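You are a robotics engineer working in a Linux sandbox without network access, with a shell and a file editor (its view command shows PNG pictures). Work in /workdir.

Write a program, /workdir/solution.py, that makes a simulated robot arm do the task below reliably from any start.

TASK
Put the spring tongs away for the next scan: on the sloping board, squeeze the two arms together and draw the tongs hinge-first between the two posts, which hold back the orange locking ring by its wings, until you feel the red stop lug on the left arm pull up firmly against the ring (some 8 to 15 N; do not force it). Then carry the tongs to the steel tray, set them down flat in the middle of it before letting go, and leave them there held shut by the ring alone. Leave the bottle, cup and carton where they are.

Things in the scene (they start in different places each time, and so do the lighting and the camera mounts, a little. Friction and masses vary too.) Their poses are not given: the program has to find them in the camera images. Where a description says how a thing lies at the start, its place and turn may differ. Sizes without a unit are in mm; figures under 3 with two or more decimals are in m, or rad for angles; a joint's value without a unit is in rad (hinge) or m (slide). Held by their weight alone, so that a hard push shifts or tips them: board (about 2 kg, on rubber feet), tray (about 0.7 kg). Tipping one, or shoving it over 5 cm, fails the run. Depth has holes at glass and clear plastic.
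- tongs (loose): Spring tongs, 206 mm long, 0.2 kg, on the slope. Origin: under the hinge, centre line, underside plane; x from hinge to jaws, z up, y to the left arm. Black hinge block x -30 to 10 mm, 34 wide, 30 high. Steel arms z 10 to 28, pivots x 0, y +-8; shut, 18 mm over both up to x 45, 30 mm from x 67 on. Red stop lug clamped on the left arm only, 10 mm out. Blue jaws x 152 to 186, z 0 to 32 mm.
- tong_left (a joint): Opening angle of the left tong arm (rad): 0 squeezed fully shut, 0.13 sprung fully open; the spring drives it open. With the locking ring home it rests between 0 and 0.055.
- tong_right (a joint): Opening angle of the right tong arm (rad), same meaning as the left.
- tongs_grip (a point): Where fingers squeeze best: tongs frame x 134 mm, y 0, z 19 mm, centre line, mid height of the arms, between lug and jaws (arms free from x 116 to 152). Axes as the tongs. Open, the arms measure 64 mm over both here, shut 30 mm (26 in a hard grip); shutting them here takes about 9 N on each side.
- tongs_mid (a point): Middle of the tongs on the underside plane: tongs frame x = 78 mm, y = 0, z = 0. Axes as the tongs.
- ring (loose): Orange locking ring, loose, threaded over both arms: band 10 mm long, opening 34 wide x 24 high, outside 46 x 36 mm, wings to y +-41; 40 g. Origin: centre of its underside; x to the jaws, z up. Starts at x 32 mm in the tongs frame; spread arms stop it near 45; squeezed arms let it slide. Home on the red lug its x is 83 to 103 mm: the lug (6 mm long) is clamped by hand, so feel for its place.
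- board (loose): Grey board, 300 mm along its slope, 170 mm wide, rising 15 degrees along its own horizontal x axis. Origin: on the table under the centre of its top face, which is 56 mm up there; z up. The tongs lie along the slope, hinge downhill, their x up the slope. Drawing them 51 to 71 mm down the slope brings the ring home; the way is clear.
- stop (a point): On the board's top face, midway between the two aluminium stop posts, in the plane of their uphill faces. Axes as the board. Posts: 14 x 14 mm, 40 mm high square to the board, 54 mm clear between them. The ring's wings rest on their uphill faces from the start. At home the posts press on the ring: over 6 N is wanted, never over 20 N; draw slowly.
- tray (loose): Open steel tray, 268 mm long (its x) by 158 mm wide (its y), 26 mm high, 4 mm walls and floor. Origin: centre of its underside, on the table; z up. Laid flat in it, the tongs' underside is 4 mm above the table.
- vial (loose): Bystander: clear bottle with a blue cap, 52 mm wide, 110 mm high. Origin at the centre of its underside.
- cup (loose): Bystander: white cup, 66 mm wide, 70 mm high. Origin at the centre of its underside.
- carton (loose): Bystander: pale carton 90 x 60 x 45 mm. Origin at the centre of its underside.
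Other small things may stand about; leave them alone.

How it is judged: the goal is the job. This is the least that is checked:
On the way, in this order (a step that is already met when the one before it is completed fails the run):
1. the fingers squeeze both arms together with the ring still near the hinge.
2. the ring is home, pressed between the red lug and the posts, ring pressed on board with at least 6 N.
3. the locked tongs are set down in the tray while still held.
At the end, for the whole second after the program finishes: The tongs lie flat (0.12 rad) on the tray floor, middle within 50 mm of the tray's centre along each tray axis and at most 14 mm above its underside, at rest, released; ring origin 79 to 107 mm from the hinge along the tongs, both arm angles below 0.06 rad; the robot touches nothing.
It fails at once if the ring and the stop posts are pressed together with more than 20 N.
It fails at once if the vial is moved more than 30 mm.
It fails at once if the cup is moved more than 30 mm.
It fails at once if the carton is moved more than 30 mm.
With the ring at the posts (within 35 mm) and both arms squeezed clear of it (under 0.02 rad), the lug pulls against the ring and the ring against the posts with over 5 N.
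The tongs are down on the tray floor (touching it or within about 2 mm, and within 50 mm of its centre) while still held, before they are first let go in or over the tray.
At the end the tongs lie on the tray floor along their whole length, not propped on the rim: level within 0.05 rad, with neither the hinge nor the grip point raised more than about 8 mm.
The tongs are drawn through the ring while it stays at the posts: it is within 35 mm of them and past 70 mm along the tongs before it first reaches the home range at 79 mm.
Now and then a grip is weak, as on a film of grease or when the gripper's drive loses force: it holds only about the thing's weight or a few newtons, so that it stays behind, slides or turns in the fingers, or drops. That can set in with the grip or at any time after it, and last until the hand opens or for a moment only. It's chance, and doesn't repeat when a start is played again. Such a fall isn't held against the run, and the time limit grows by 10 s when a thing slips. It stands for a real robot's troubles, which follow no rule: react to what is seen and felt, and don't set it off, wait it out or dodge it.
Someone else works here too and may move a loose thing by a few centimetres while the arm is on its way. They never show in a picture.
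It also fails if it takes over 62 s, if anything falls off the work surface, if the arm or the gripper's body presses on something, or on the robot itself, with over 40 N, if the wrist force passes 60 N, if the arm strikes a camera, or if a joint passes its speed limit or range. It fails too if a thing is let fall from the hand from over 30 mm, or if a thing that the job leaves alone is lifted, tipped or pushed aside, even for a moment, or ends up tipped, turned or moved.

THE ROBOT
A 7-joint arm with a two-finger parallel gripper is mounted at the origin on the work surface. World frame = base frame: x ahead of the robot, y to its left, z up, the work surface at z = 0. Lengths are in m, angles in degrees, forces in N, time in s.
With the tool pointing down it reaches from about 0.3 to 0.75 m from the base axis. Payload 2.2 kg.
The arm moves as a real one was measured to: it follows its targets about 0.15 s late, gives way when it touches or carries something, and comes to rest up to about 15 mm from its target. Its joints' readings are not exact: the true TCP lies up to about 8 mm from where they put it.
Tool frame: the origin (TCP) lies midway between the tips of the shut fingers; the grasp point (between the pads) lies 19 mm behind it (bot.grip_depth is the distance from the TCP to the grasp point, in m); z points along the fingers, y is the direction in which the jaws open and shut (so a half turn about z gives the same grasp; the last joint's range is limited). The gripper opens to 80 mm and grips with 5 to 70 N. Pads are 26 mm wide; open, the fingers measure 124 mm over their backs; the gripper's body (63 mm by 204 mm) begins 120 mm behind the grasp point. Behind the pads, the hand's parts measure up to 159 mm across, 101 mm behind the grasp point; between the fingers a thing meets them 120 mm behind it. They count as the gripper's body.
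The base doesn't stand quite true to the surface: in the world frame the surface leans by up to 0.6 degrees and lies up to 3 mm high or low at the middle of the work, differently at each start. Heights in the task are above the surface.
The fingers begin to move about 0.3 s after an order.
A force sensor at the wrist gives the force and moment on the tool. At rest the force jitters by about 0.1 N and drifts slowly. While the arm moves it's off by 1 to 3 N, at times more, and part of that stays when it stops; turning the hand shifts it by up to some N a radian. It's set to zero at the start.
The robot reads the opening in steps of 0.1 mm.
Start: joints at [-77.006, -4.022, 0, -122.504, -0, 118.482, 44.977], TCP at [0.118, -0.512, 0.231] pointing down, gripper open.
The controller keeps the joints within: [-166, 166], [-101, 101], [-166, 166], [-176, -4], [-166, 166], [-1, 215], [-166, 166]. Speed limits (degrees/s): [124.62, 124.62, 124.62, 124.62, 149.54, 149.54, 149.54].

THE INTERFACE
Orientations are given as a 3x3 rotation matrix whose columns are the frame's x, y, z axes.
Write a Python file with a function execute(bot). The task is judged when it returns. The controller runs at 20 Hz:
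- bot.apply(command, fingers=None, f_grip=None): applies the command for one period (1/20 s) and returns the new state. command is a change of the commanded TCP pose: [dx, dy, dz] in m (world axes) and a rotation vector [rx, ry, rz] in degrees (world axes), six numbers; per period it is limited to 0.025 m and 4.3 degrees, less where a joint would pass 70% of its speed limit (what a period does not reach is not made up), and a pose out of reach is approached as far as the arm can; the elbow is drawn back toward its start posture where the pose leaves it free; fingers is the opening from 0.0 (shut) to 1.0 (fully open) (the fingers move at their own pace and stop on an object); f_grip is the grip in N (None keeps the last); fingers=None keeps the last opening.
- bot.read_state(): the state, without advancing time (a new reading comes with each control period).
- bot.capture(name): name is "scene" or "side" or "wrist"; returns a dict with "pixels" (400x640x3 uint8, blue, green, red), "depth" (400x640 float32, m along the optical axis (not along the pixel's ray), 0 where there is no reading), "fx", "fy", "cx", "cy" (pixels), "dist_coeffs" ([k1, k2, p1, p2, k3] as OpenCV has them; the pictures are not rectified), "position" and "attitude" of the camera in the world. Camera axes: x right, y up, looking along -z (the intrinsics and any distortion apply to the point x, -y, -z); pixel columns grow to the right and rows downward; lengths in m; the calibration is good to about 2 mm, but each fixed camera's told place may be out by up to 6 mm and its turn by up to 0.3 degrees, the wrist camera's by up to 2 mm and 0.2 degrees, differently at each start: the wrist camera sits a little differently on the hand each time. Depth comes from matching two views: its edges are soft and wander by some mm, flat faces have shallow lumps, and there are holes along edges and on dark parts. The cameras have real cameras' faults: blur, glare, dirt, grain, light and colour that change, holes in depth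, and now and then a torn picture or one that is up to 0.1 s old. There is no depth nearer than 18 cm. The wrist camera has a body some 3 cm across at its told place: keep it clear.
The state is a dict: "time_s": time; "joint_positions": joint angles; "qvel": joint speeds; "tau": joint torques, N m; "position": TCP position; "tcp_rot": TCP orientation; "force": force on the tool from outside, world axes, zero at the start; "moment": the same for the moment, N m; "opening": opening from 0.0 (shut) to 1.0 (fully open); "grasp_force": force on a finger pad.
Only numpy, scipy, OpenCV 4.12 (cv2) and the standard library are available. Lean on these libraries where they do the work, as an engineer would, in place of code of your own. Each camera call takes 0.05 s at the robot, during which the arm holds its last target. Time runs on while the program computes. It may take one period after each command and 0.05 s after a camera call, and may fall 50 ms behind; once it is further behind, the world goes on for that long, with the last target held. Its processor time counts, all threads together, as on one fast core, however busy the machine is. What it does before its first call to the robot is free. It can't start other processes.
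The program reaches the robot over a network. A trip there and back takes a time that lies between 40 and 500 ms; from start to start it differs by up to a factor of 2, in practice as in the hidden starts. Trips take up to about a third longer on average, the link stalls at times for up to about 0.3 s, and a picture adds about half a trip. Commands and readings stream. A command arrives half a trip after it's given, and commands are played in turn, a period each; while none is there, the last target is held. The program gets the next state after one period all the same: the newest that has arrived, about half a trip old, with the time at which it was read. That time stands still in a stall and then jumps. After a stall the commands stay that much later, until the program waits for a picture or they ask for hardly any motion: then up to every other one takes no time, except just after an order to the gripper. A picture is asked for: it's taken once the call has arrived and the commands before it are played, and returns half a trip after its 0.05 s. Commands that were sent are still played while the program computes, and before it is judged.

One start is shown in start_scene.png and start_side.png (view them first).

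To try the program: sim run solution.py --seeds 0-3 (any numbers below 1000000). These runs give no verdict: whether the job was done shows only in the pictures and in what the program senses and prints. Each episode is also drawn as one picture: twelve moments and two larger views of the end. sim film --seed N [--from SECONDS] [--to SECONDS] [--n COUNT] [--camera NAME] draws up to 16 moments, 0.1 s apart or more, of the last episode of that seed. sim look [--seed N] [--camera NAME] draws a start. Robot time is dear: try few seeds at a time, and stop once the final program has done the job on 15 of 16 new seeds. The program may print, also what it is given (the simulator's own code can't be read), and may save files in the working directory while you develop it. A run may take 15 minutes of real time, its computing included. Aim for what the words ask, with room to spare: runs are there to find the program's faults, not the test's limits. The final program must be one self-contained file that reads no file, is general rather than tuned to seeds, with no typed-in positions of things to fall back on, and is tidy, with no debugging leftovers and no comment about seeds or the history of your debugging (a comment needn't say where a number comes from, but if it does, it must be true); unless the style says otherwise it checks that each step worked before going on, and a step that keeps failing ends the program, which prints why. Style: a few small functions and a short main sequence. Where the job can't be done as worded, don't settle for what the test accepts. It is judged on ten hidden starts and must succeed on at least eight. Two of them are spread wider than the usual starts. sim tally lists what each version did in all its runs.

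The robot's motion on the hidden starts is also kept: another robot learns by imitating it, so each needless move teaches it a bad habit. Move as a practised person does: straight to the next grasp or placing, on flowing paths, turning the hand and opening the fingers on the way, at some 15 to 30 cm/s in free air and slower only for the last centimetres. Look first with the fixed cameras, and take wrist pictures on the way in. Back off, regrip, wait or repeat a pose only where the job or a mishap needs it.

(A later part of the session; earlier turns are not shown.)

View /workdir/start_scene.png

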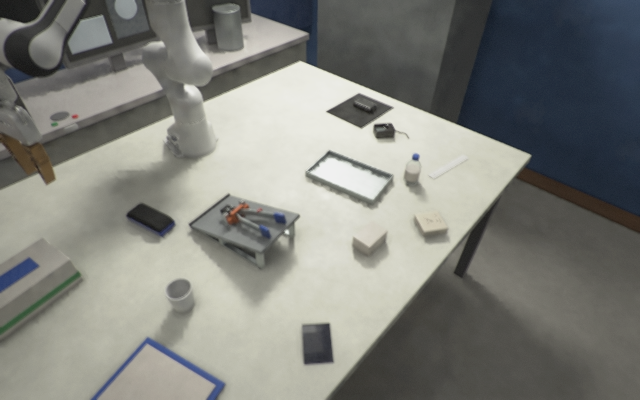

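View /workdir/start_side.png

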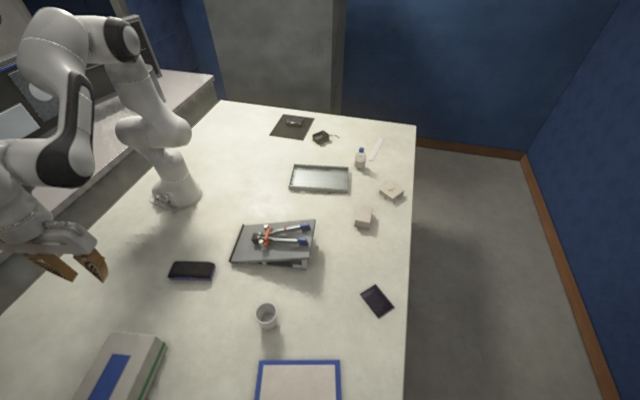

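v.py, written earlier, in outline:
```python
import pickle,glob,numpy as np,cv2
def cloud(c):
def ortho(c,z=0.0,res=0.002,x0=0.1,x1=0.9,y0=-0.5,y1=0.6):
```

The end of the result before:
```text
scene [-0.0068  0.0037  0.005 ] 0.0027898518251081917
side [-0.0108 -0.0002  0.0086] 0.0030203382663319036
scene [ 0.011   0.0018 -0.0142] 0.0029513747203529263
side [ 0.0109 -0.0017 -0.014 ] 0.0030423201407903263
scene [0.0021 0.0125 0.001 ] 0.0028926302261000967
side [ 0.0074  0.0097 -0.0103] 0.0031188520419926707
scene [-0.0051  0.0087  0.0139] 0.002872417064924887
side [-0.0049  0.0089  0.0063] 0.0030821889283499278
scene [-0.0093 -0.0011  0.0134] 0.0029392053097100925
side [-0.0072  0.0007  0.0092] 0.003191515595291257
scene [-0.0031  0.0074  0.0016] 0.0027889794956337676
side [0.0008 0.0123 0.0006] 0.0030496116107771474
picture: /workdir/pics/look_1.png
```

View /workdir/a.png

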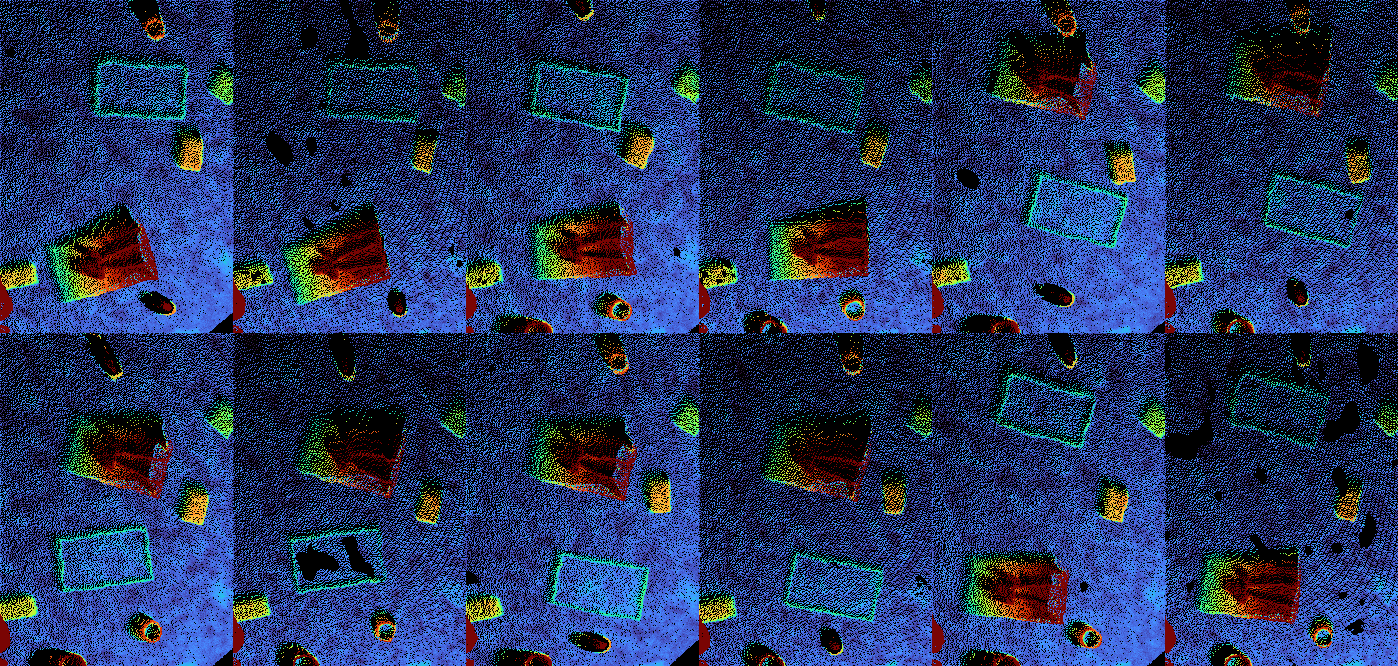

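```bash
cd /workdir; cat > v3.py <<'E'
from v import *
fs=sorted(glob.glob('data/p*.pkl'))
D=[pickle.load(open(f,'rb')) for f in fs]
rows=[]
for n in ['scene','side']:
    r=[]
    for d in D:
        c=d[n];P=cloud(c); im=c['pixels'].astype(float)
        o=(im[...,2]-im[...,0])/(im.sum(-1)+30)*((P[...,0]>0.3)&(P[...,0]<0.8)&(P[...,2]>0.04)&(P[...,2]<0.13)&(abs(P[...,1])<0.4))
        o=cv2.GaussianBlur(o,(0,0),1.5); v,u=np.unravel_index(o.argmax(),o.shape); print(n,o.max().round(2),P[v,u].round(3),c['pixels'][v,u])
        r.append(cv2.resize(c['pixels'][v-35:v+45,u-35:u+75],None,fx=4,fy=4,interpolation=cv2.INTER_CUBIC))
    rows+= [np.hstack(r[:3]),np.hstack(r[3:])]
cv2.imwrite('a.png',np.vstack(rows))
E
python3 v3.py
```

View /workdir/a.png

```text
scene 0.18 [ 0.511 -0.323  0.076] [49 64 97]
scene 0.26 [ 0.546 -0.276  0.069] [37 58 99]
scene 0.22 [0.523 0.235 0.078] [ 42  69 101]
scene 0.15 [0.54  0.1   0.089] [ 57  70 102]
scene 0.23 [0.532 0.094 0.082] [ 48  68 112]
scene 0.23 [ 0.452 -0.247  0.079] [ 46  69 111]
side 0.23 [ 0.508 -0.321  0.082] [28 44 74]
side 0.32 [ 0.547 -0.275  0.069] [20 41 80]
side 0.22 [0.524 0.245 0.071] [33 53 95]
side 0.21 [0.54  0.102 0.078] [ 48  74 114]
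side 0.34 [0.536 0.096 0.081] [ 1 18 45]
side 0.27 [ 0.443 -0.296  0.074] [ 49  75 135]
```

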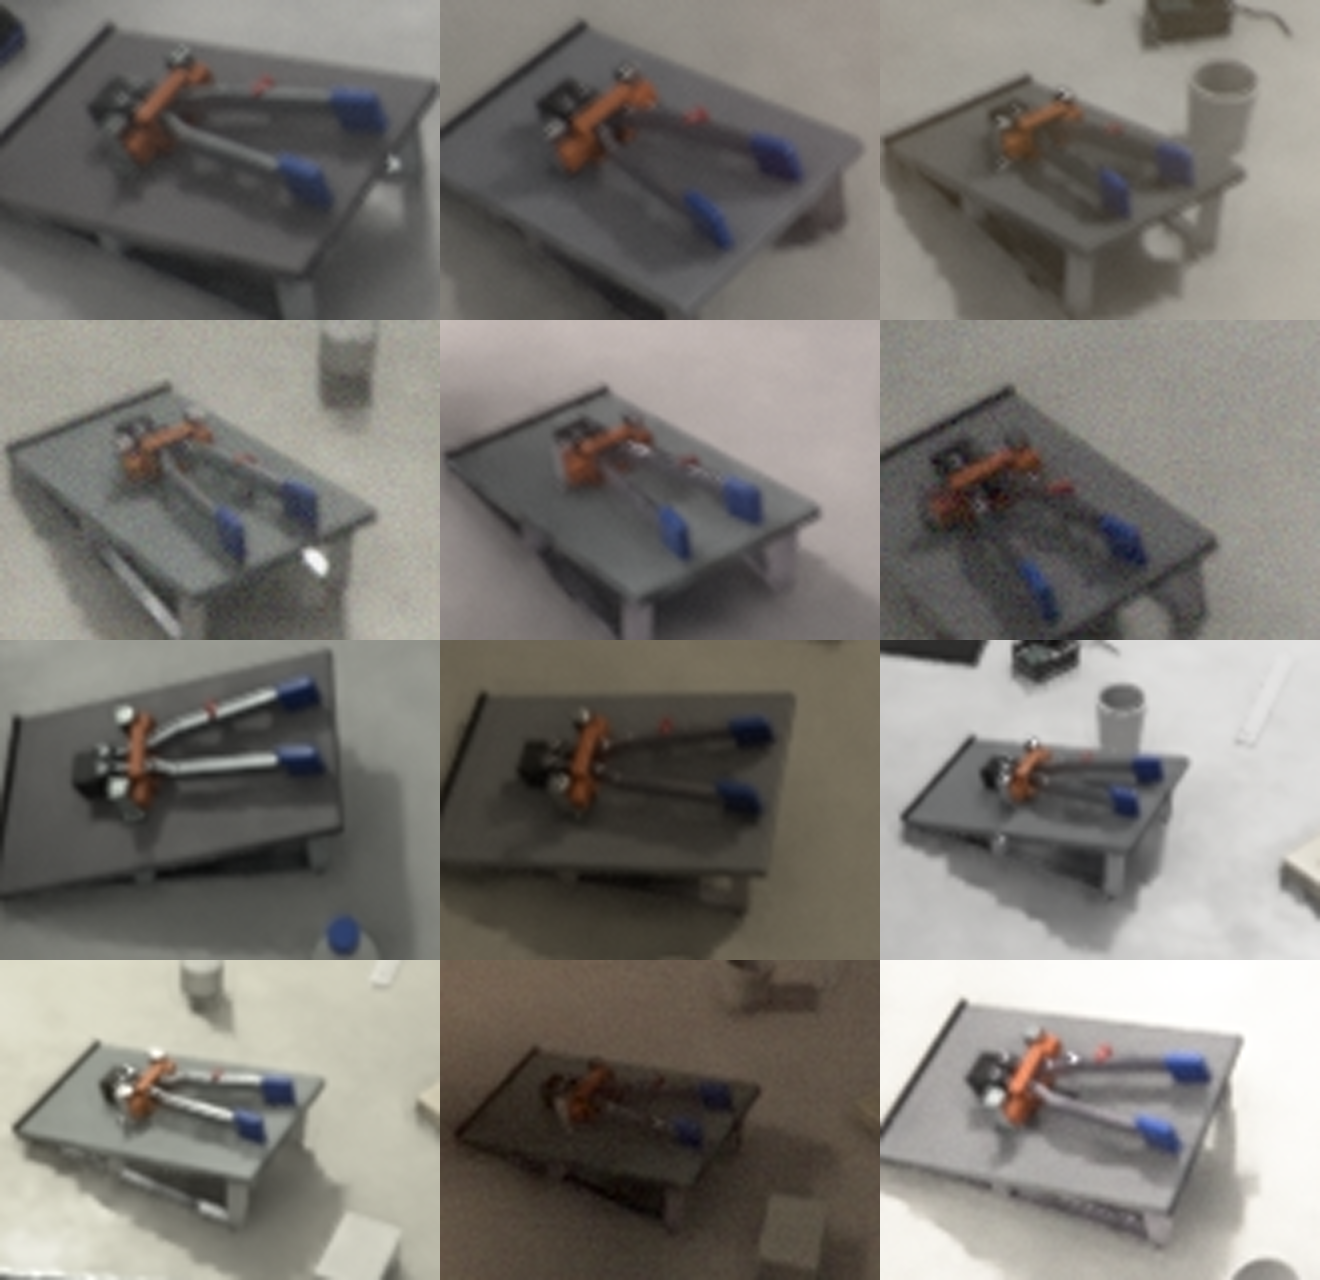

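```bash
cd /workdir; cat > logbot.py <<'E'
import pickle, os, time, numpy as np
class LogBot:
    def __init__(s,bot): s.b=bot; s.grip_depth=bot.grip_depth; s.log=[]; s.pics=[]; s.notes=[]
    def apply(s,c,fingers=None,f_grip=None):
        r=s.b.apply(c,fingers=fingers,f_grip=f_grip); s.log.append((np.array(c,float),fingers,f_grip,r)); return r
    def read_state(s): return s.b.read_state()
    def capture(s,n):
        c=s.b.capture(n); s.pics.append((n,len(s.log),s.b.read_state(),c)); return c
    def save(s,tag):
        key='%04d'%(int(abs(s.pics[0][3]['position'][0]*1e6+s.pics[0][3]['position'][1]*1e5))%10000)
        f='/workdir/data/%s_%s.pkl'%(tag,key); pickle.dump(dict(log=s.log,pics=s.pics,notes=s.notes),open(f,'wb')); print('saved',f)
E
cat logbot.py > ex1.py; cat >> ex1.py <<'E'
import cv2
from scipy.spatial.transform import Rotation as Rot
from scipy import ndimage as ni
def cloud(c):
    v,u=np.mgrid[:400,:640]
    x=(u-c['cx'])/c['fx'];y=(v-c['cy'])/c['fy'];d=c['depth']
    return np.stack([x*d,-y*d,-d],-1)@np.array(c['attitude']).T+np.array(c['position'])
def run(bot):
    c=bot.capture('scene'); bot.capture('side'); P=cloud(c); im=cv2.GaussianBlur(c['pixels'].astype(np.float32),(0,0),1)
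    im/=np.median(im[(abs(P[...,2])<0.02)],0)
    o=(im[...,2]-im[...,0])/(im.sum(-1)+.2)
    m=((P[...,0]>0.3)&(P[...,0]<0.8)&(P[...,2]>0.04)&(P[...,2]<0.15)&(abs(P[...,1])<0.45))
    ring=np.median(P[m&(o>0.6*o[m].max())],0)
    d=np.linalg.norm(P-ring,axis=-1); m2=m&(d<0.165)&(d>0.11)&(P[...,0]>ring[0])
    B=P[m2&(o<0.5*o[m2].min())]; jaw=(np.percentile(B,10,0)+np.percentile(B,90,0))/2
    yaw=np.arctan2(*(jaw-ring)[[1,0]]); print(ring,jaw,yaw)
    T=Rot.from_euler('ZY',[yaw,-np.radians(15)]).as_matrix()
    grip=ring+T[:,0]*0.102
    R=T@np.diag([1,-1,-1])
    s=bot.read_state(); cur=[s['position'].copy(),Rot.from_matrix(s['tcp_rot'])]
    def go(p,R,t):
        n=int(t*20); dp=p-cur[0]; dr=(Rot.from_matrix(R)*cur[1].inv()).as_rotvec(degrees=True)
        u=np.linspace(0,1,n+1); u=np.diff(10*u**3-15*u**4+6*u**5)
        for k in u: bot.apply(np.r_[dp*k,dr*k])
        cur[:]=[p,Rot.from_matrix(R)]
    def wait(n):
        for i in range(n): bot.apply(np.zeros(6))
    go(grip+T[:,2]*0.12,R,3.2); bot.capture('wrist'); wait(20); bot.capture('wrist')
    go(grip+T[:,2]*0.07,R,0.8); bot.capture('wrist'); wait(20); bot.capture('wrist')
    go(grip+T[:,2]*0.04,R,0.8); wait(20); bot.capture('wrist')
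    p=cur[0]
    go(p-T[:,0]*0.04,R,3); wait(15)
    go(p,R,3); wait(15)
    go(p+T[:,1]*0.02,R,2); wait(15)
    go(p,R,2); wait(15)
    bot.apply(np.zeros(6),fingers=0.0,f_grip=40); wait(40); bot.capture('wrist')
    bot.apply(np.zeros(6),fingers=0.37); wait(30); bot.capture('wrist')
def execute(bot):
    b=LogBot(bot)
    try: run(b)
    finally: b.save('ex1')
E
sim run ex1.py --seeds 0,3
```

```text
seed 0: ran (27.81 s)
  peaks (forces smoothed over 0.04 s; joint_speed as a share of its limit): {'wrist_N': 0.9, 'joint_speed': 0.33}
  printed:
    [0.53953465 0.11482291 0.09173248] [0.67259044 0.08740416 0.11708977] -0.2032248020719022
    saved /workdir/data/ex1_0994.pkl
seed 3: ran (27.28 s)
  peaks (forces smoothed over 0.04 s; joint_speed as a share of its limit): {'wrist_N': 0.94, 'joint_speed': 0.18}
  printed:
    [ 0.54243904 -0.2640749   0.0701085 ] [ 0.67518845 -0.24529174  0.10225345] 0.1405603321600795
    saved /workdir/data/ex1_9900.pkl
seed 0 drawn, picture: /workdir/pics/film_8_0.png
seed 3 drawn, picture: /workdir/pics/film_8_3.png
2 run
```

View /workdir/pics/film_8_0.png

```bash
cd /workdir; cat > v4.py <<'E'
from v import *
import sys
np.set_printoptions(precision=1,suppress=True,linewidth=200)
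rows=[]
for f in sorted(glob.glob('data/ex1*')):
    d=pickle.load(open(f,'rb')); W=[p for p in d['pics'] if p[0]=='wrist']
    rows.append(np.vstack([W[i][3]['pixels'] for i in (0,3,4,5)]))
    for p in W: 
        s=p[2]; print(p[1],s['time_s'],(np.array(p[3]['position'])-s['position'])@s['tcp_rot']*1000)
    p0=np.array([0.118,-0.512,0.231]); c=p0+np.cumsum([l[0][:3] for l in d['log']],0)
    for i,l in enumerate(d['log']):
        s=l[3]
        if i%5==0: print(i,round(s['time_s'],2),c[i]*1000,(s['position']-c[i])*1000,s['force'],round(s['opening']*80,1),round(s['grasp_force'],1))
cv2.imwrite('a.png',np.hstack(rows))
E
python3 v4.py
```

View /workdir/a.png

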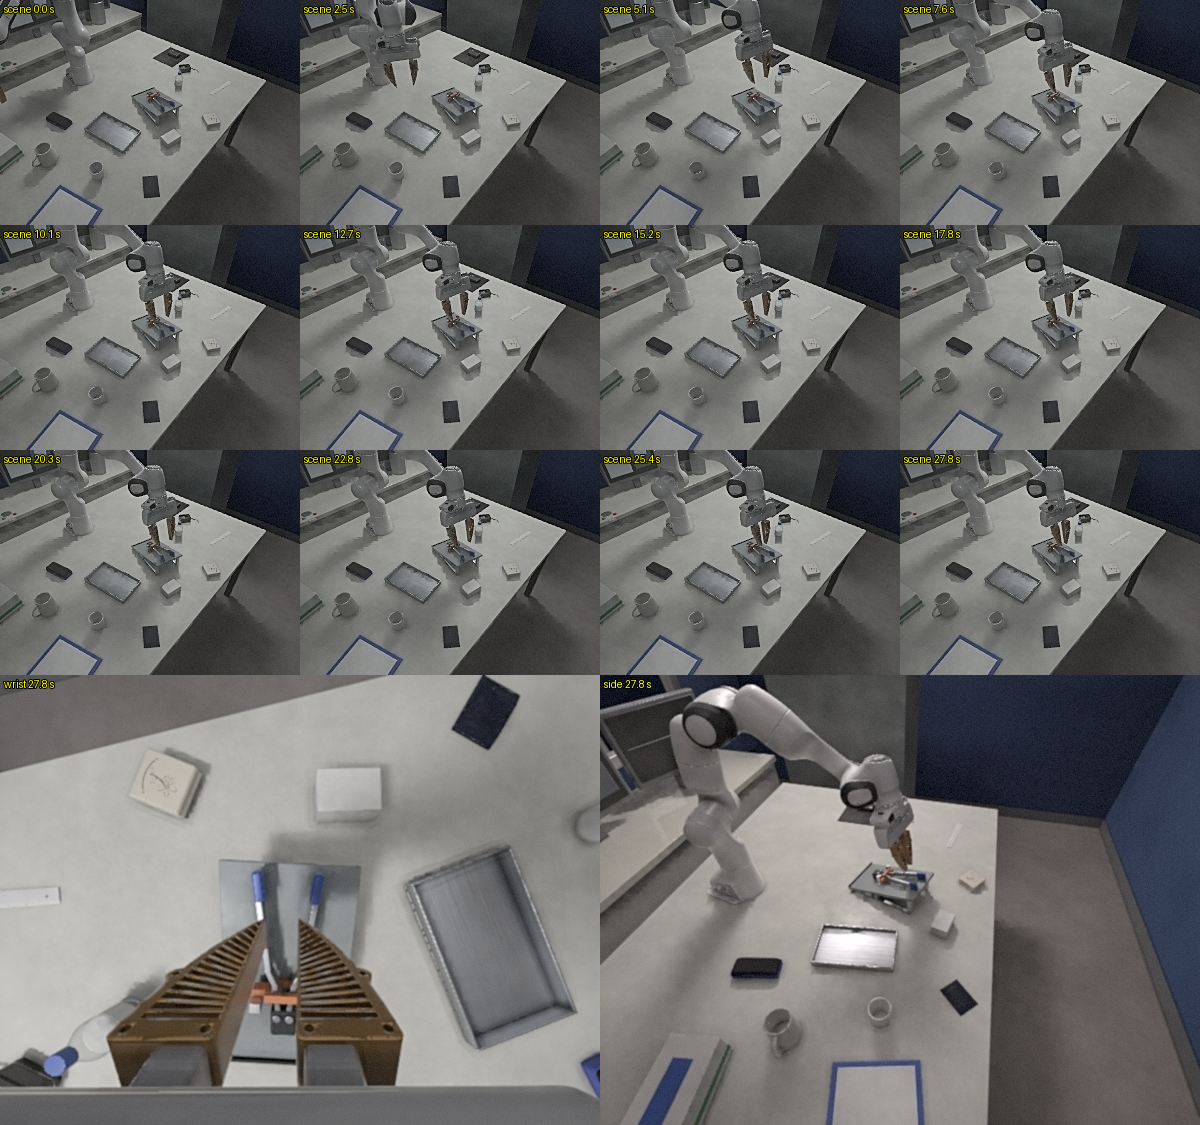

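```text
64 3.8167 [  80.8   17.6 -186. ]
84 5.0667 [  81.6   16.9 -185.7]
100 6.1 [  81.4   17.3 -188.9]
120 7.3333 [  81.6   16.9 -185.7]
156 9.3667 [  81.6   16.9 -185.7]
457 24.65 [  81.6   16.9 -185.7]
488 26.4583 [  81.6   16.9 -185.7]
0 0.44 [ 118. -512.  231.] [-0.   0.6 -2. ] [-0.3 -0.1  0.1] 80.0 0.0
5 0.68 [ 121.5 -507.6  231. ] [-3.5 -3.8 -2. ] [-0.1 -0.2  0.1] 80.0 0.0
10 0.93 [ 136.8 -488.4  231.2] [-18.1 -22.8  -2.3] [-0.3 -0.3 -0.3] 80.0 0.0
15 1.18 [ 168.5 -448.6  231.5] [-36.4 -50.6  -5.6] [-0.5 -0.7 -0.3] 80.0 0.0
20 1.43 [ 216.6 -388.1  232. ] [-54.4 -72.9  -4.7] [-0.8 -1.3 -0.2] 80.0 0.0
25 1.67 [ 278.1 -310.9  232.7] [-71.5 -94.   -3.8] [-1.  -0.8  0.1] 80.0 0.0
30 1.93 [ 347.5 -223.6  233.4] [-76.1 -98.4  -3.6] [-0.8 -0.1  0.4] 80.0 0.0
35 2.18 [ 418.3 -134.6  234.1] [-80.  -98.   -2.7] [-3.3  0.1 -0.7] 80.0 0.0
40 2.44 [483.7 -52.5 234.8] [-78.5 -87.9  -2.2] [-2.7  0.7 -2. ] 80.0 0.0
45 2.69 [537.7  15.3 235.4] [-72.3 -71.9   1. ] [-3.9 -0.2 -1. ] 80.0 0.0
50 2.92 [576.2  63.6 235.8] [-61.6 -59.    1.5] [-2.4 -0.4 -1.2] 80.0 0.0
55 3.18 [597.8  90.8 236. ] [-38.  -32.8  -0. ] [-3.7 -1.4 -1.4] 80.0 0.0
60 3.44 [605.1 100.  236.1] [-17.8 -10.7  -1.7] [-3.9 -0.9 -0.5] 80.0 0.0
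65 3.92 [605.6 100.6 236.1] [-4.4  0.5 -3. ] [-4.2 -1.6 -1.2] 80.0 0.0
70 4.18 [605.6 100.6 236.1] [-4.4  0.3 -3. ] [-4.2 -1.6 -1.3] 80.0 0.0
75 4.42 [605.6 100.6 236.1] [-4.4  0.5 -2.9] [-4.2 -1.4 -1.2] 80.0 0.0
80 4.68 [605.6 100.6 236.1] [-4.4  0.5 -2.9] [-4.4 -1.6 -0.9] 80.0 0.0
85 5.15 [605.8 100.6 235.3] [-4.6  0.7 -2. ] [-4.5 -1.6 -1.3] 80.0 0.0
90 5.4 [610.5  99.6 217.5] [-9.3  1.5 15.6] [-4.4 -1.4 -1.2] 80.0 0.0
95 5.67 [617.   98.3 192.8] [-15.3   0.7  27.4] [-3.4 -1.5  0.3] 80.0 0.0
100 6.14 [618.3  98.  187.8] [-5.3  0.2 -5.8] [-4.1 -1.4 -0.9] 80.0 0.0
105 6.4 [618.3  98.  187.8] [-4.9  0.9 -5.5] [-3.9 -1.7 -1.2] 80.0 0.0
110 6.65 [618.3  98.  187.8] [-4.6  0.3 -5.7] [-4.1 -1.5 -1.1] 80.0 0.0
115 6.88 [618.3  98.  187.8] [-4.4  0.1 -5.8] [-4.2 -1.2 -1.1] 80.0 0.0
120 7.38 [618.3  98.  187.7] [-4.  -0.6 -5.8] [-3.7 -1.4 -1.2] 80.0 0.0
125 7.62 [620.4  97.6 179.8] [-6.  -0.2  2.1] [-3.9 -1.3 -1.1] 80.0 0.0
130 7.87 [624.5  96.7 164. ] [-9.9 -0.3 17. ] [-3.8 -1.3 -0.3] 80.0 0.0
135 8.13 [625.9  96.4 158.8] [-7.9 -0.1  5.5] [-4.2 -1.8 -1.4] 80.0 0.0
140 8.36 [625.9  96.4 158.8] [-5.3  0.  -4.4] [-4.1 -2.2 -1.1] 80.0 0.0
145 8.63 [625.9  96.4 158.8] [-4.7  0.3 -4.2] [-4.  -1.8 -1.1] 80.0 0.0
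150 8.87 [625.9  96.4 158.8] [-4.5 -0.2 -4.3] [-4.1 -1.5 -1. ] 80.0 0.0
155 9.12 [625.9  96.4 158.8] [-4.4 -0.5 -4.3] [-4.2 -1.6 -0.7] 80.0 0.0
160 9.63 [625.7  96.5 158.7] [-4.1 -0.8 -4.3] [-4.  -1.6 -0.9] 80.0 0.0
165 9.88 [624.5  96.7 158.4] [-2.8 -1.3 -4. ] [-4.  -1.8 -0.9] 80.0 0.0
170 10.12 [622.   97.2 157.7] [-0.3 -1.6 -3.3] [-4.  -1.5 -0.9] 80.0 0.0
175 10.38 [617.9  98.1 156.6] [ 3.6 -1.8 -2.2] [-3.9 -1.8 -0.5] 80.0 0.0
180 10.63 [612.8  99.1 155.2] [ 6.3 -1.7 -3.3] [-3.6 -2.1 -0.6] 80.0 0.0
185 10.88 [607.  100.3 153.6] [ 8.3 -1.4 -4.4] [-4.1 -1.4 -0.5] 80.0 0.0
190 11.13 [601.2 101.5 152. ] [ 8.2 -1.3 -4. ] [-4.2 -2.1 -1. ] 80.0 0.0
195 11.38 [596.  102.6 150.6] [ 7.4 -1.  -4.2] [-4.2 -1.9 -1.1] 80.0 0.0
200 11.63 [592.  103.4 149.5] [ 5.7 -0.5 -4.6] [-4.3 -1.8 -0.3] 80.0 0.0
205 11.87 [589.4 104.  148.8] [ 4.1 -0.1 -4.9] [-4.3 -1.8 -1.2] 80.0 0.0
210 12.12 [588.2 104.2 148.5] [ 2.1  0.3 -5.3] [-3.6 -1.6 -1. ] 80.0 0.0
215 12.38 [588.  104.2 148.4] [ 0.7  0.5 -5.6] [-4.3 -1.1 -0.8] 80.0 0.0
220 12.63 [588.  104.2 148.4] [ 0.4  0.4 -5.6] [-4.1 -1.2 -0.7] 80.0 0.0
225 12.88 [588.  104.2 148.4] [ 0.4  0.4 -5.6] [-4.  -1.1 -0.8] 80.0 0.0
230 13.13 [588.  104.2 148.4] [ 0.4  0.3 -5.6] [-4.  -1.2 -0.7] 80.0 0.0
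235 13.38 [588.2 104.2 148.5] [ 0.3  0.3 -5.6] [-3.8 -1.3 -1.1] 80.0 0.0
240 13.63 [589.4 104.  148.8] [-0.8  0.5 -5.9] [-4.  -1.4 -0.8] 80.0 0.0
245 13.88 [592.  103.4 149.5] [-3.1  0.7 -6.5] [-3.9 -1.3 -1.1] 80.0 0.0
250 14.13 [596.  102.6 150.6] [-6.4  0.7 -7.3] [-4.1 -1.2 -1. ] 80.0 0.0
255 14.37 [601.2 101.5 152. ] [-10.1   0.5  -7.7] [-4.4 -1.4 -1.1] 80.0 0.0
260 14.62 [607.  100.3 153.6] [-11.5   0.5  -5.2] [-4.1 -1.9 -1.4] 80.0 0.0
265 14.88 [612.8  99.1 155.2] [-12.4   0.4  -3.1] [-4.  -1.9 -1.2] 80.0 0.0
270 15.12 [617.9  98.1 156.6] [-10.9   0.5  -3.2] [-4.3 -1.4 -0.9] 80.0 0.0
275 15.38 [622.   97.2 157.7] [-7.7  0.5 -2.9] [-4.3 -2.  -1.3] 80.0 0.0
280 15.63 [624.5  96.7 158.4] [-5.   0.3 -2.4] [-3.3 -1.5 -1.2] 80.0 0.0
285 15.87 [625.7  96.5 158.7] [-2.7  0.1 -2. ] [-4.1 -1.  -1.2] 80.0 0.0
290 16.1 [625.9  96.4 158.8] [-1.  -0.1 -1.8] [-3.7 -1.1 -0.9] 80.0 0.0
295 16.37 [625.9  96.4 158.8] [-0.4 -0.2 -1.7] [-4.1 -1.4 -0.9] 80.0 0.0
300 16.63 [625.9  96.4 158.8] [-0.4 -0.3 -1.7] [-4.2 -1.4 -1. ] 80.0 0.0
305 16.87 [625.9  96.4 158.8] [-0.4 -0.4 -1.7] [-4.1 -1.1 -1.2] 80.0 0.0
310 17.1 [625.9  96.7 158.8] [-0.4 -0.8 -1.7] [-3.9 -1.1 -1. ] 80.0 0.0
315 17.35 [626.3  98.5 158.8] [-0.8 -2.5 -1.7] [-4.  -1.4 -1.2] 80.0 0.0
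320 17.62 [627.  101.8 158.8] [-1.1 -4.2 -1.6] [-4.3 -1.6 -1.9] 80.0 0.0
325 17.88 [627.9 106.2 158.8] [-1.2 -5.3 -1.5] [-4.  -1.3 -1.4] 80.0 0.0
330 18.12 [628.8 110.6 158.8] [-0.9 -5.3 -1.5] [-3.9 -1.3 -1.2] 80.0 0.0
335 18.37 [629.5 114.  158.8] [-0.5 -4.2 -1.5] [-4.1 -2.1 -0.8] 80.0 0.0
340 18.62 [629.8 115.7 158.8] [-0.1 -2.4 -1.6] [-4.2 -1.2 -1.6] 80.0 0.0
345 18.88 [629.9 116.  158.8] [ 0.3 -1.1 -1.6] [-4.  -1.7 -1.3] 80.0 0.0
350 19.11 [629.9 116.  158.8] [ 0.5 -0.1 -1.7] [-3.6 -2.  -1. ] 80.0 0.0
355 19.38 [629.9 116.  158.8] [ 0.5 -0.1 -1.7] [-3.8 -1.5 -1. ] 80.0 0.0
360 19.63 [629.9 116.  158.8] [ 0.5 -0.1 -1.7] [-3.4 -1.5 -1.2] 80.0 0.0
365 19.88 [629.8 115.7 158.8] [ 0.6  0.2 -1.7] [-3.7 -1.6 -1. ] 80.0 0.0
370 20.12 [629.5 114.  158.8] [ 1.   1.7 -1.7] [-3.8 -1.5 -1. ] 80.0 0.0
375 20.38 [628.8 110.6 158.8] [ 1.9  3.4 -1.7] [-3.8 -1.8 -1.1] 80.0 0.0
380 20.6 [627.9 106.2 158.8] [ 3.3  5.2 -1.7] [-3.4 -1.5 -1.1] 80.0 0.0
385 20.88 [627.  101.8 158.8] [ 4.8  5.3 -1.7] [-3.9 -1.7 -0.9] 80.0 0.0
390 21.12 [626.3  98.5 158.8] [ 6.   4.6 -1.8] [-4.  -1.3 -1. ] 80.0 0.0
395 21.35 [625.9  96.7 158.8] [ 6.7  3.5 -1.9] [-4.1 -1.4 -0.8] 80.0 0.0
400 21.6 [625.9  96.4 158.8] [ 6.5  1.8 -2.4] [-3.5 -1.3 -1.3] 80.0 0.0
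405 21.88 [625.9  96.4 158.8] [ 6.5  1.4 -2.6] [-3.8 -1.1 -1.1] 80.0 0.0
410 22.13 [625.9  96.4 158.8] [ 6.5  1.4 -2.6] [-3.8 -1.1 -1.3] 80.0 0.0
415 22.38 [625.9  96.4 158.8] [ 6.5  1.4 -2.6] [-3.5 -0.9 -1.4] 80.0 0.0
420 22.62 [625.9  96.4 158.8] [ 6.5  1.4 -2.6] [-3.7 -1.  -1.3] 80.0 0.0
425 22.87 [625.9  96.4 158.8] [ 6.5  1.3 -2.6] [-3.3 -0.8 -1.3] 77.2 0.0
430 23.13 [625.9  96.4 158.8] [ 6.5  1.3 -2.6] [-3.6 -1.1 -1.3] 52.1 0.0
435 23.37 [625.9  96.4 158.8] [ 6.5  1.3 -2.6] [-3.6 -0.9 -1.1] 28.9 0.0
440 23.62 [625.9  96.4 158.8] [ 6.5  1.3 -2.6] [-3.7 -1.2 -1.5] 3.5 0.0
445 23.88 [625.9  96.4 158.8] [ 6.5  1.2 -2.6] [-3.7 -1.  -1.5] 0.4 0.0
450 24.06 [625.9  96.4 158.8] [ 6.5  1.2 -2.6] [-3.8 -1.1 -1.5] 0.4 0.0
455 24.38 [625.9  96.4 158.8] [ 6.5  1.2 -2.6] [-3.8 -1.1 -1.5] 0.4 0.0
460 24.84 [625.9  96.4 158.8] [ 6.5  1.2 -2.6] [-3.5 -0.9 -1.1] 0.4 0.0
465 25.11 [625.9  96.4 158.8] [ 6.5  1.2 -2.6] [-3.8 -1.1 -1.6] 1.1 0.0
470 25.35 [625.9  96.4 158.8] [ 6.5  1.2 -2.6] [-4.  -1.2 -1.4] 22.7 0.0
475 25.59 [625.9  96.4 158.8] [ 6.5  1.1 -2.6] [-3.7 -1.  -1.1] 29.6 0.0
480 25.78 [625.9  96.4 158.8] [ 6.5  1.1 -2.6] [-3.6 -0.9 -1.3] 29.6 0.0
485 26.11 [625.9  96.4 158.8] [ 6.5  1.1 -2.6] [-3.7 -1.2 -1.1] 29.6 0.0
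64 3.6667 [  81.2   16.8 -185.8]
84 4.8417 [  81.6   16.9 -185.7]
100 5.8083 [  81.6   16.7 -188.2]
120 6.9667 [  81.6   16.9 -185.7]
156 8.9917 [  81.6   16.9 -185.7]
457 24.2167 [  81.6   16.9 -185.7]
488 25.95 [  81.6   16.9 -185.7]
0 0.34 [ 118. -512.  231.] [-0.   0.6 -2. ] [-0.1  0.2 -0.1] 80.0 0.0
5 0.58 [ 121.5 -510.2  230.9] [-3.5 -1.2 -1.9] [-0.3 -0.1  0.1] 80.0 0.0
10 0.84 [ 137.  -502.1  230.4] [-17.4  -9.   -1.4] [-0.7  0.1 -0.5] 80.0 0.0
15 1.09 [ 168.8 -485.4  229.3] [-32.8 -19.4  -2.3] [-0.1 -0.8 -0.9] 80.0 0.0
20 1.34 [ 217.3 -460.1  227.6] [-48.6 -26.4  -2.3] [-0.4 -0.8  0.5] 80.0 0.0
25 1.57 [ 279.3 -427.7  225.6] [-63.6 -33.7  -1.1] [-1.3 -0.8  0. ] 80.0 0.0
30 1.84 [ 349.2 -391.1  223.2] [-66.5 -34.1  -1. ] [-0.4 -2.2 -0.3] 80.0 0.0
35 2.08 [ 420.6 -353.8  220.8] [-71.5 -33.5   1. ] [-1.7  0.3  0. ] 80.0 0.0
40 2.33 [ 486.5 -319.4  218.6] [-71.6 -27.3   0.9] [-0.4  1.1 -0.7] 80.0 0.0
45 2.59 [ 540.9 -291.   216.7] [-60.5 -21.4   0.8] [-0.2 -0.2 -2. ] 80.0 0.0
50 2.84 [ 579.6 -270.7  215.4] [-45.3 -14.1  -0.3] [-0.   0.1 -0.1] 80.0 0.0
55 3.09 [ 601.3 -259.3  214.7] [-28.5  -5.9  -1.3] [-2.2 -0.4 -0.9] 80.0 0.0
60 3.34 [ 608.8 -255.5  214.4] [-13.2   1.1  -2.1] [-1.3 -0.4 -1.3] 80.0 0.0
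65 3.77 [ 609.2 -255.2  214.4] [-5.   2.8 -2.5] [-1.5 -0.1 -0.8] 80.0 0.0
70 4.02 [ 609.2 -255.2  214.4] [-5.1  2.4 -2.6] [-1.1  0.2 -0.7] 80.0 0.0
75 4.27 [ 609.2 -255.2  214.4] [-5.2  1.9 -2.9] [-1.   0.3 -0.5] 80.0 0.0
80 4.53 [ 609.2 -255.2  214.4] [-5.3  1.3 -3. ] [-1.6 -0.3  0. ] 80.0 0.0
85 4.95 [ 609.4 -255.2  213.6] [-5.6  0.5 -2.5] [-1.9  0.2 -0.2] 80.0 0.0
90 5.2 [ 614.1 -254.5  195.9] [-10.4  -0.2  14.5] [-1.6 -0.  -0.3] 80.0 0.0
95 5.44 [ 620.7 -253.6  171.1] [-13.7   1.1  22.6] [-1.  -0.1  0.6] 80.0 0.0
100 5.86 [ 622.  -253.4  166.1] [-5.4  1.4 -5.7] [-1.4 -0.3 -0.6] 80.0 0.0
105 6.11 [ 622.  -253.4  166.1] [-4.7  0.7 -4.9] [-1.2  0.1 -0.5] 80.0 0.0
110 6.36 [ 622.  -253.4  166.1] [-4.9  0.4 -5.1] [-1.   0.1 -0.5] 80.0 0.0
115 6.61 [ 622.  -253.4  166.1] [-5.   0.1 -5.2] [-1.1  0.3 -0.3] 80.0 0.0
120 7.03 [ 622.1 -253.4  166.1] [-4.9  0.  -5.2] [-1.5  0.2 -0.4] 80.0 0.0
125 7.27 [ 624.2 -253.1  158.2] [-6.9 -0.3  2.7] [-1.1  0.1 -0.1] 80.0 0.0
130 7.53 [ 628.3 -252.5  142.4] [-10.3   0.4  14.2] [-0.7 -0.2 -0.7] 80.0 0.0
135 7.77 [ 629.7 -252.3  137.2] [-8.6  1.   4.9] [-1.3 -0.4 -0.9] 80.0 0.0
140 8.02 [ 629.7 -252.3  137.2] [-6.4  1.  -4.3] [-1.2 -0.1 -0.7] 80.0 0.0
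145 8.28 [ 629.7 -252.3  137.2] [-6.   0.7 -4. ] [-1.5 -0.2 -0.7] 80.0 0.0
150 8.52 [ 629.7 -252.3  137.2] [-6.   0.7 -4.1] [-1.2 -0.2 -0.7] 80.0 0.0
155 8.78 [ 629.7 -252.3  137.2] [-6.   0.7 -4.2] [-1.4 -0.  -0.7] 80.0 0.0
160 9.24 [ 629.5 -252.3  137.1] [-5.8  0.7 -4.2] [-1.5 -0.2 -0.8] 80.0 0.0
165 9.49 [ 628.4 -252.5  136.8] [-4.6  0.8 -3.9] [-1.4 -0.2 -0.8] 80.0 0.0
170 9.74 [ 625.8 -252.9  136.1] [-2.3  0.6 -3.2] [-1.2 -0.2 -0.6] 80.0 0.0
175 9.99 [ 621.7 -253.5  135. ] [ 1.3 -0.1 -2.1] [-1.3 -0.1 -0.7] 80.0 0.0
180 10.24 [ 616.5 -254.2  133.6] [ 4.3 -0.3 -2.6] [-0.7 -0.8 -0.6] 80.0 0.0
185 10.47 [ 610.6 -255.   132. ] [ 7.  -0.5 -4.4] [-1.7 -0.4 -0.8] 80.0 0.0
190 10.74 [ 604.7 -255.9  130.4] [ 7.4 -0.6 -4.9] [-0.7 -0.2 -0.9] 80.0 0.0
195 10.99 [ 599.5 -256.6  129. ] [ 6.6 -0.4 -4.7] [-0.9 -0.2 -0.7] 80.0 0.0
200 11.23 [ 595.4 -257.2  127.9] [ 5.6 -0.2 -5. ] [-1.4 -0.5 -0.4] 80.0 0.0
205 11.48 [ 592.8 -257.5  127.2] [ 4.5 -0.1 -5.2] [-1.8 -0.1 -1.1] 80.0 0.0
210 11.74 [ 591.7 -257.7  126.9] [ 2.7 -0.3 -5.6] [-1.3  0.2 -0.8] 80.0 0.0
215 11.99 [ 591.5 -257.7  126.8] [ 1.6 -0.3 -5.8] [-1.  -0.  -0.8] 80.0 0.0
220 12.24 [ 591.5 -257.7  126.8] [ 1.3 -0.4 -5.8] [-1.1 -0.1 -0.7] 80.0 0.0
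225 12.48 [ 591.5 -257.7  126.8] [ 1.3 -0.4 -5.8] [-1.1  0.  -0.8] 80.0 0.0
230 12.74 [ 591.5 -257.7  126.8] [ 1.2 -0.4 -5.8] [-1.3 -0.  -0.8] 80.0 0.0
235 12.99 [ 591.7 -257.7  126.9] [ 1.  -0.5 -5.8] [-1.2  0.  -1. ] 80.0 0.0
240 13.22 [ 592.8 -257.5  127.2] [-0.1 -0.7 -6.1] [-1.1  0.1 -0.8] 80.0 0.0
245 13.49 [ 595.4 -257.2  127.9] [-2.6 -1.1 -6.6] [-1.   0.1 -0.8] 80.0 0.0
250 13.74 [ 599.5 -256.6  129. ] [-6.4 -1.9 -7.3] [-1.2 -0.2 -0.7] 80.0 0.0
255 13.99 [ 604.7 -255.9  130.4] [-9.5 -1.2 -7.3] [-1.4 -0.1 -0.5] 80.0 0.0
260 14.24 [ 610.6 -255.   132. ] [-10.5  -0.9  -5. ] [-1.3 -0.3 -1.2] 80.0 0.0
265 14.49 [ 616.5 -254.2  133.6] [-11.2  -0.4  -2.8] [-1.2  0.4 -0.8] 80.0 0.0
270 14.74 [ 621.7 -253.5  135. ] [-9.7 -0.5 -2.7] [-1.9  0.4 -0.5] 80.0 0.0
275 14.93 [ 625.8 -252.9  136.1] [-8.5 -0.9 -2.9] [-1.5 -0.3 -0.5] 80.0 0.0
280 15.24 [ 628.4 -252.5  136.8] [-5.3 -0.9 -2.4] [-1.3 -0.2 -0. ] 80.0 0.0
285 15.49 [ 629.5 -252.3  137.1] [-4.5 -1.1 -2.2] [-1.1 -0.4 -0.9] 80.0 0.0
290 15.74 [ 629.7 -252.3  137.2] [-1.8 -0.7 -1.6] [-0.3  0.  -0.7] 80.0 0.0
295 15.99 [ 629.7 -252.3  137.2] [-0.8 -0.9 -1.6] [-0.8 -0.4 -0.5] 80.0 0.0
300 16.24 [ 629.7 -252.3  137.2] [-0.8 -0.9 -1.5] [-0.6 -0.3 -0.7] 80.0 0.0
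305 16.49 [ 629.7 -252.3  137.2] [-0.8 -0.9 -1.5] [-1.  -0.4 -0.4] 80.0 0.0
310 16.74 [ 629.7 -252.   137.2] [-0.7 -1.2 -1.5] [-0.8 -0.5 -0.3] 80.0 0.0
315 16.99 [ 629.4 -250.3  137.2] [-0.4 -2.7 -1.5] [-0.9 -0.3 -0.5] 80.0 0.0
320 17.24 [ 629.  -246.9  137.2] [ 0.7 -4.5 -1.5] [-0.9 -0.2 -0.5] 80.0 0.0
325 17.49 [ 628.3 -242.4  137.2] [ 2.5 -6.  -1.5] [-1.2  0.1 -0.9] 80.0 0.0
330 17.73 [ 627.7 -238.   137.2] [ 4.6 -6.7 -1.5] [-0.9  0.  -0.6] 80.0 0.0
335 17.99 [ 627.2 -234.6  137.2] [ 5.9 -5.8 -2.4] [-1.  -0.  -0.7] 80.0 0.0
340 18.24 [ 627.  -232.8  137.2] [ 6.2 -4.2 -3.5] [-0.6 -0.5 -0.4] 80.0 0.0
345 18.49 [ 626.9 -232.5  137.2] [ 6.3 -3.  -4.1] [-0.7 -0.8 -0.5] 80.0 0.0
350 18.74 [ 626.9 -232.5  137.2] [ 6.3 -2.7 -4.1] [-0.7 -0.5 -0.6] 80.0 0.0
355 18.99 [ 626.9 -232.5  137.2] [ 6.4 -2.7 -4.1] [-0.5 -0.6 -0.6] 80.0 0.0
360 19.24 [ 626.9 -232.5  137.2] [ 6.4 -2.7 -4.1] [-0.7 -0.5 -0.6] 80.0 0.0
365 19.48 [ 627.  -232.8  137.2] [ 6.3 -2.3 -4.1] [-0.8 -0.6 -0.5] 80.0 0.0
370 19.74 [ 627.2 -234.6  137.2] [ 6.1 -0.6 -4.1] [-0.6 -0.5 -0.5] 80.0 0.0
375 19.98 [ 627.7 -238.   137.2] [ 5.6  2.7 -4.1] [-0.9 -0.2 -0.4] 80.0 0.0
380 20.24 [ 628.3 -242.4  137.2] [ 3.8  4.2 -4.3] [-1.6 -0.3 -0.9] 80.0 0.0
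385 20.49 [ 629.  -246.9  137.2] [ 1.8  5.  -4.4] [-1.  -0.2 -0.6] 80.0 0.0
390 20.74 [ 629.4 -250.3  137.2] [ 0.7  4.3 -3.4] [-1.9 -0.4 -0.4] 80.0 0.0
395 20.99 [ 629.7 -252.   137.2] [ 0.4  2.8 -2.2] [-1.1  0.1 -0.7] 80.0 0.0
400 21.23 [ 629.7 -252.3  137.2] [ 0.4  1.6 -1.6] [-1.1 -0.  -0.5] 80.0 0.0
405 21.48 [ 629.7 -252.3  137.2] [ 0.4  1.4 -1.6] [-0.9 -0.3 -0.6] 80.0 0.0
410 21.74 [ 629.7 -252.3  137.2] [ 0.3  1.4 -1.6] [-1.  -0.3 -0.4] 80.0 0.0
415 21.98 [ 629.7 -252.3  137.2] [ 0.3  1.4 -1.6] [-1.1 -0.5 -0.3] 80.0 0.0
420 22.24 [ 629.7 -252.3  137.2] [ 0.3  1.4 -1.6] [-1.  -0.2 -0.6] 80.0 0.0
425 22.49 [ 629.7 -252.3  137.2] [ 0.3  1.3 -1.5] [-1.2 -0.2 -0.5] 73.9 0.0
430 22.73 [ 629.7 -252.3  137.2] [ 0.3  1.3 -1.6] [-1.  -0.3 -0.5] 51.2 0.0
435 22.98 [ 629.7 -252.3  137.2] [ 0.3  1.3 -1.6] [-0.7  0.1 -0.4] 25.6 0.0
440 23.24 [ 629.7 -252.3  137.2] [ 0.3  1.3 -1.6] [-1.   0.  -0.5] 1.7 0.0
445 23.48 [ 629.7 -252.3  137.2] [ 0.3  1.3 -1.6] [-1.  -0.  -0.4] 0.4 0.0
450 23.73 [ 629.7 -252.3  137.2] [ 0.3  1.2 -1.6] [-1.  -0.1 -0.3] 0.4 0.0
455 23.99 [ 629.7 -252.3  137.2] [ 0.3  1.2 -1.6] [-1.  -0.  -0.1] 0.4 0.0
460 24.41 [ 629.7 -252.3  137.2] [ 0.3  1.2 -1.6] [-0.9  0.1 -0.3] 0.4 0.0
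465 24.67 [ 629.7 -252.3  137.2] [ 0.3  1.2 -1.6] [-0.8 -0.1 -0.3] 3.9 0.0
470 24.93 [ 629.7 -252.3  137.2] [ 0.3  1.2 -1.5] [-1.1  0.1 -0.4] 27.4 0.0
475 25.16 [ 629.7 -252.3  137.2] [ 0.3  1.2 -1.6] [-1.1 -0.  -0.5] 29.6 0.0
480 25.43 [ 629.7 -252.3  137.2] [ 0.3  1.2 -1.6] [-1.1  0.  -0.3] 29.6 0.0
485 25.68 [ 629.7 -252.3  137.2] [ 0.3  1.2 -1.6] [-0.8  0.  -0.2] 29.6 0.0
```

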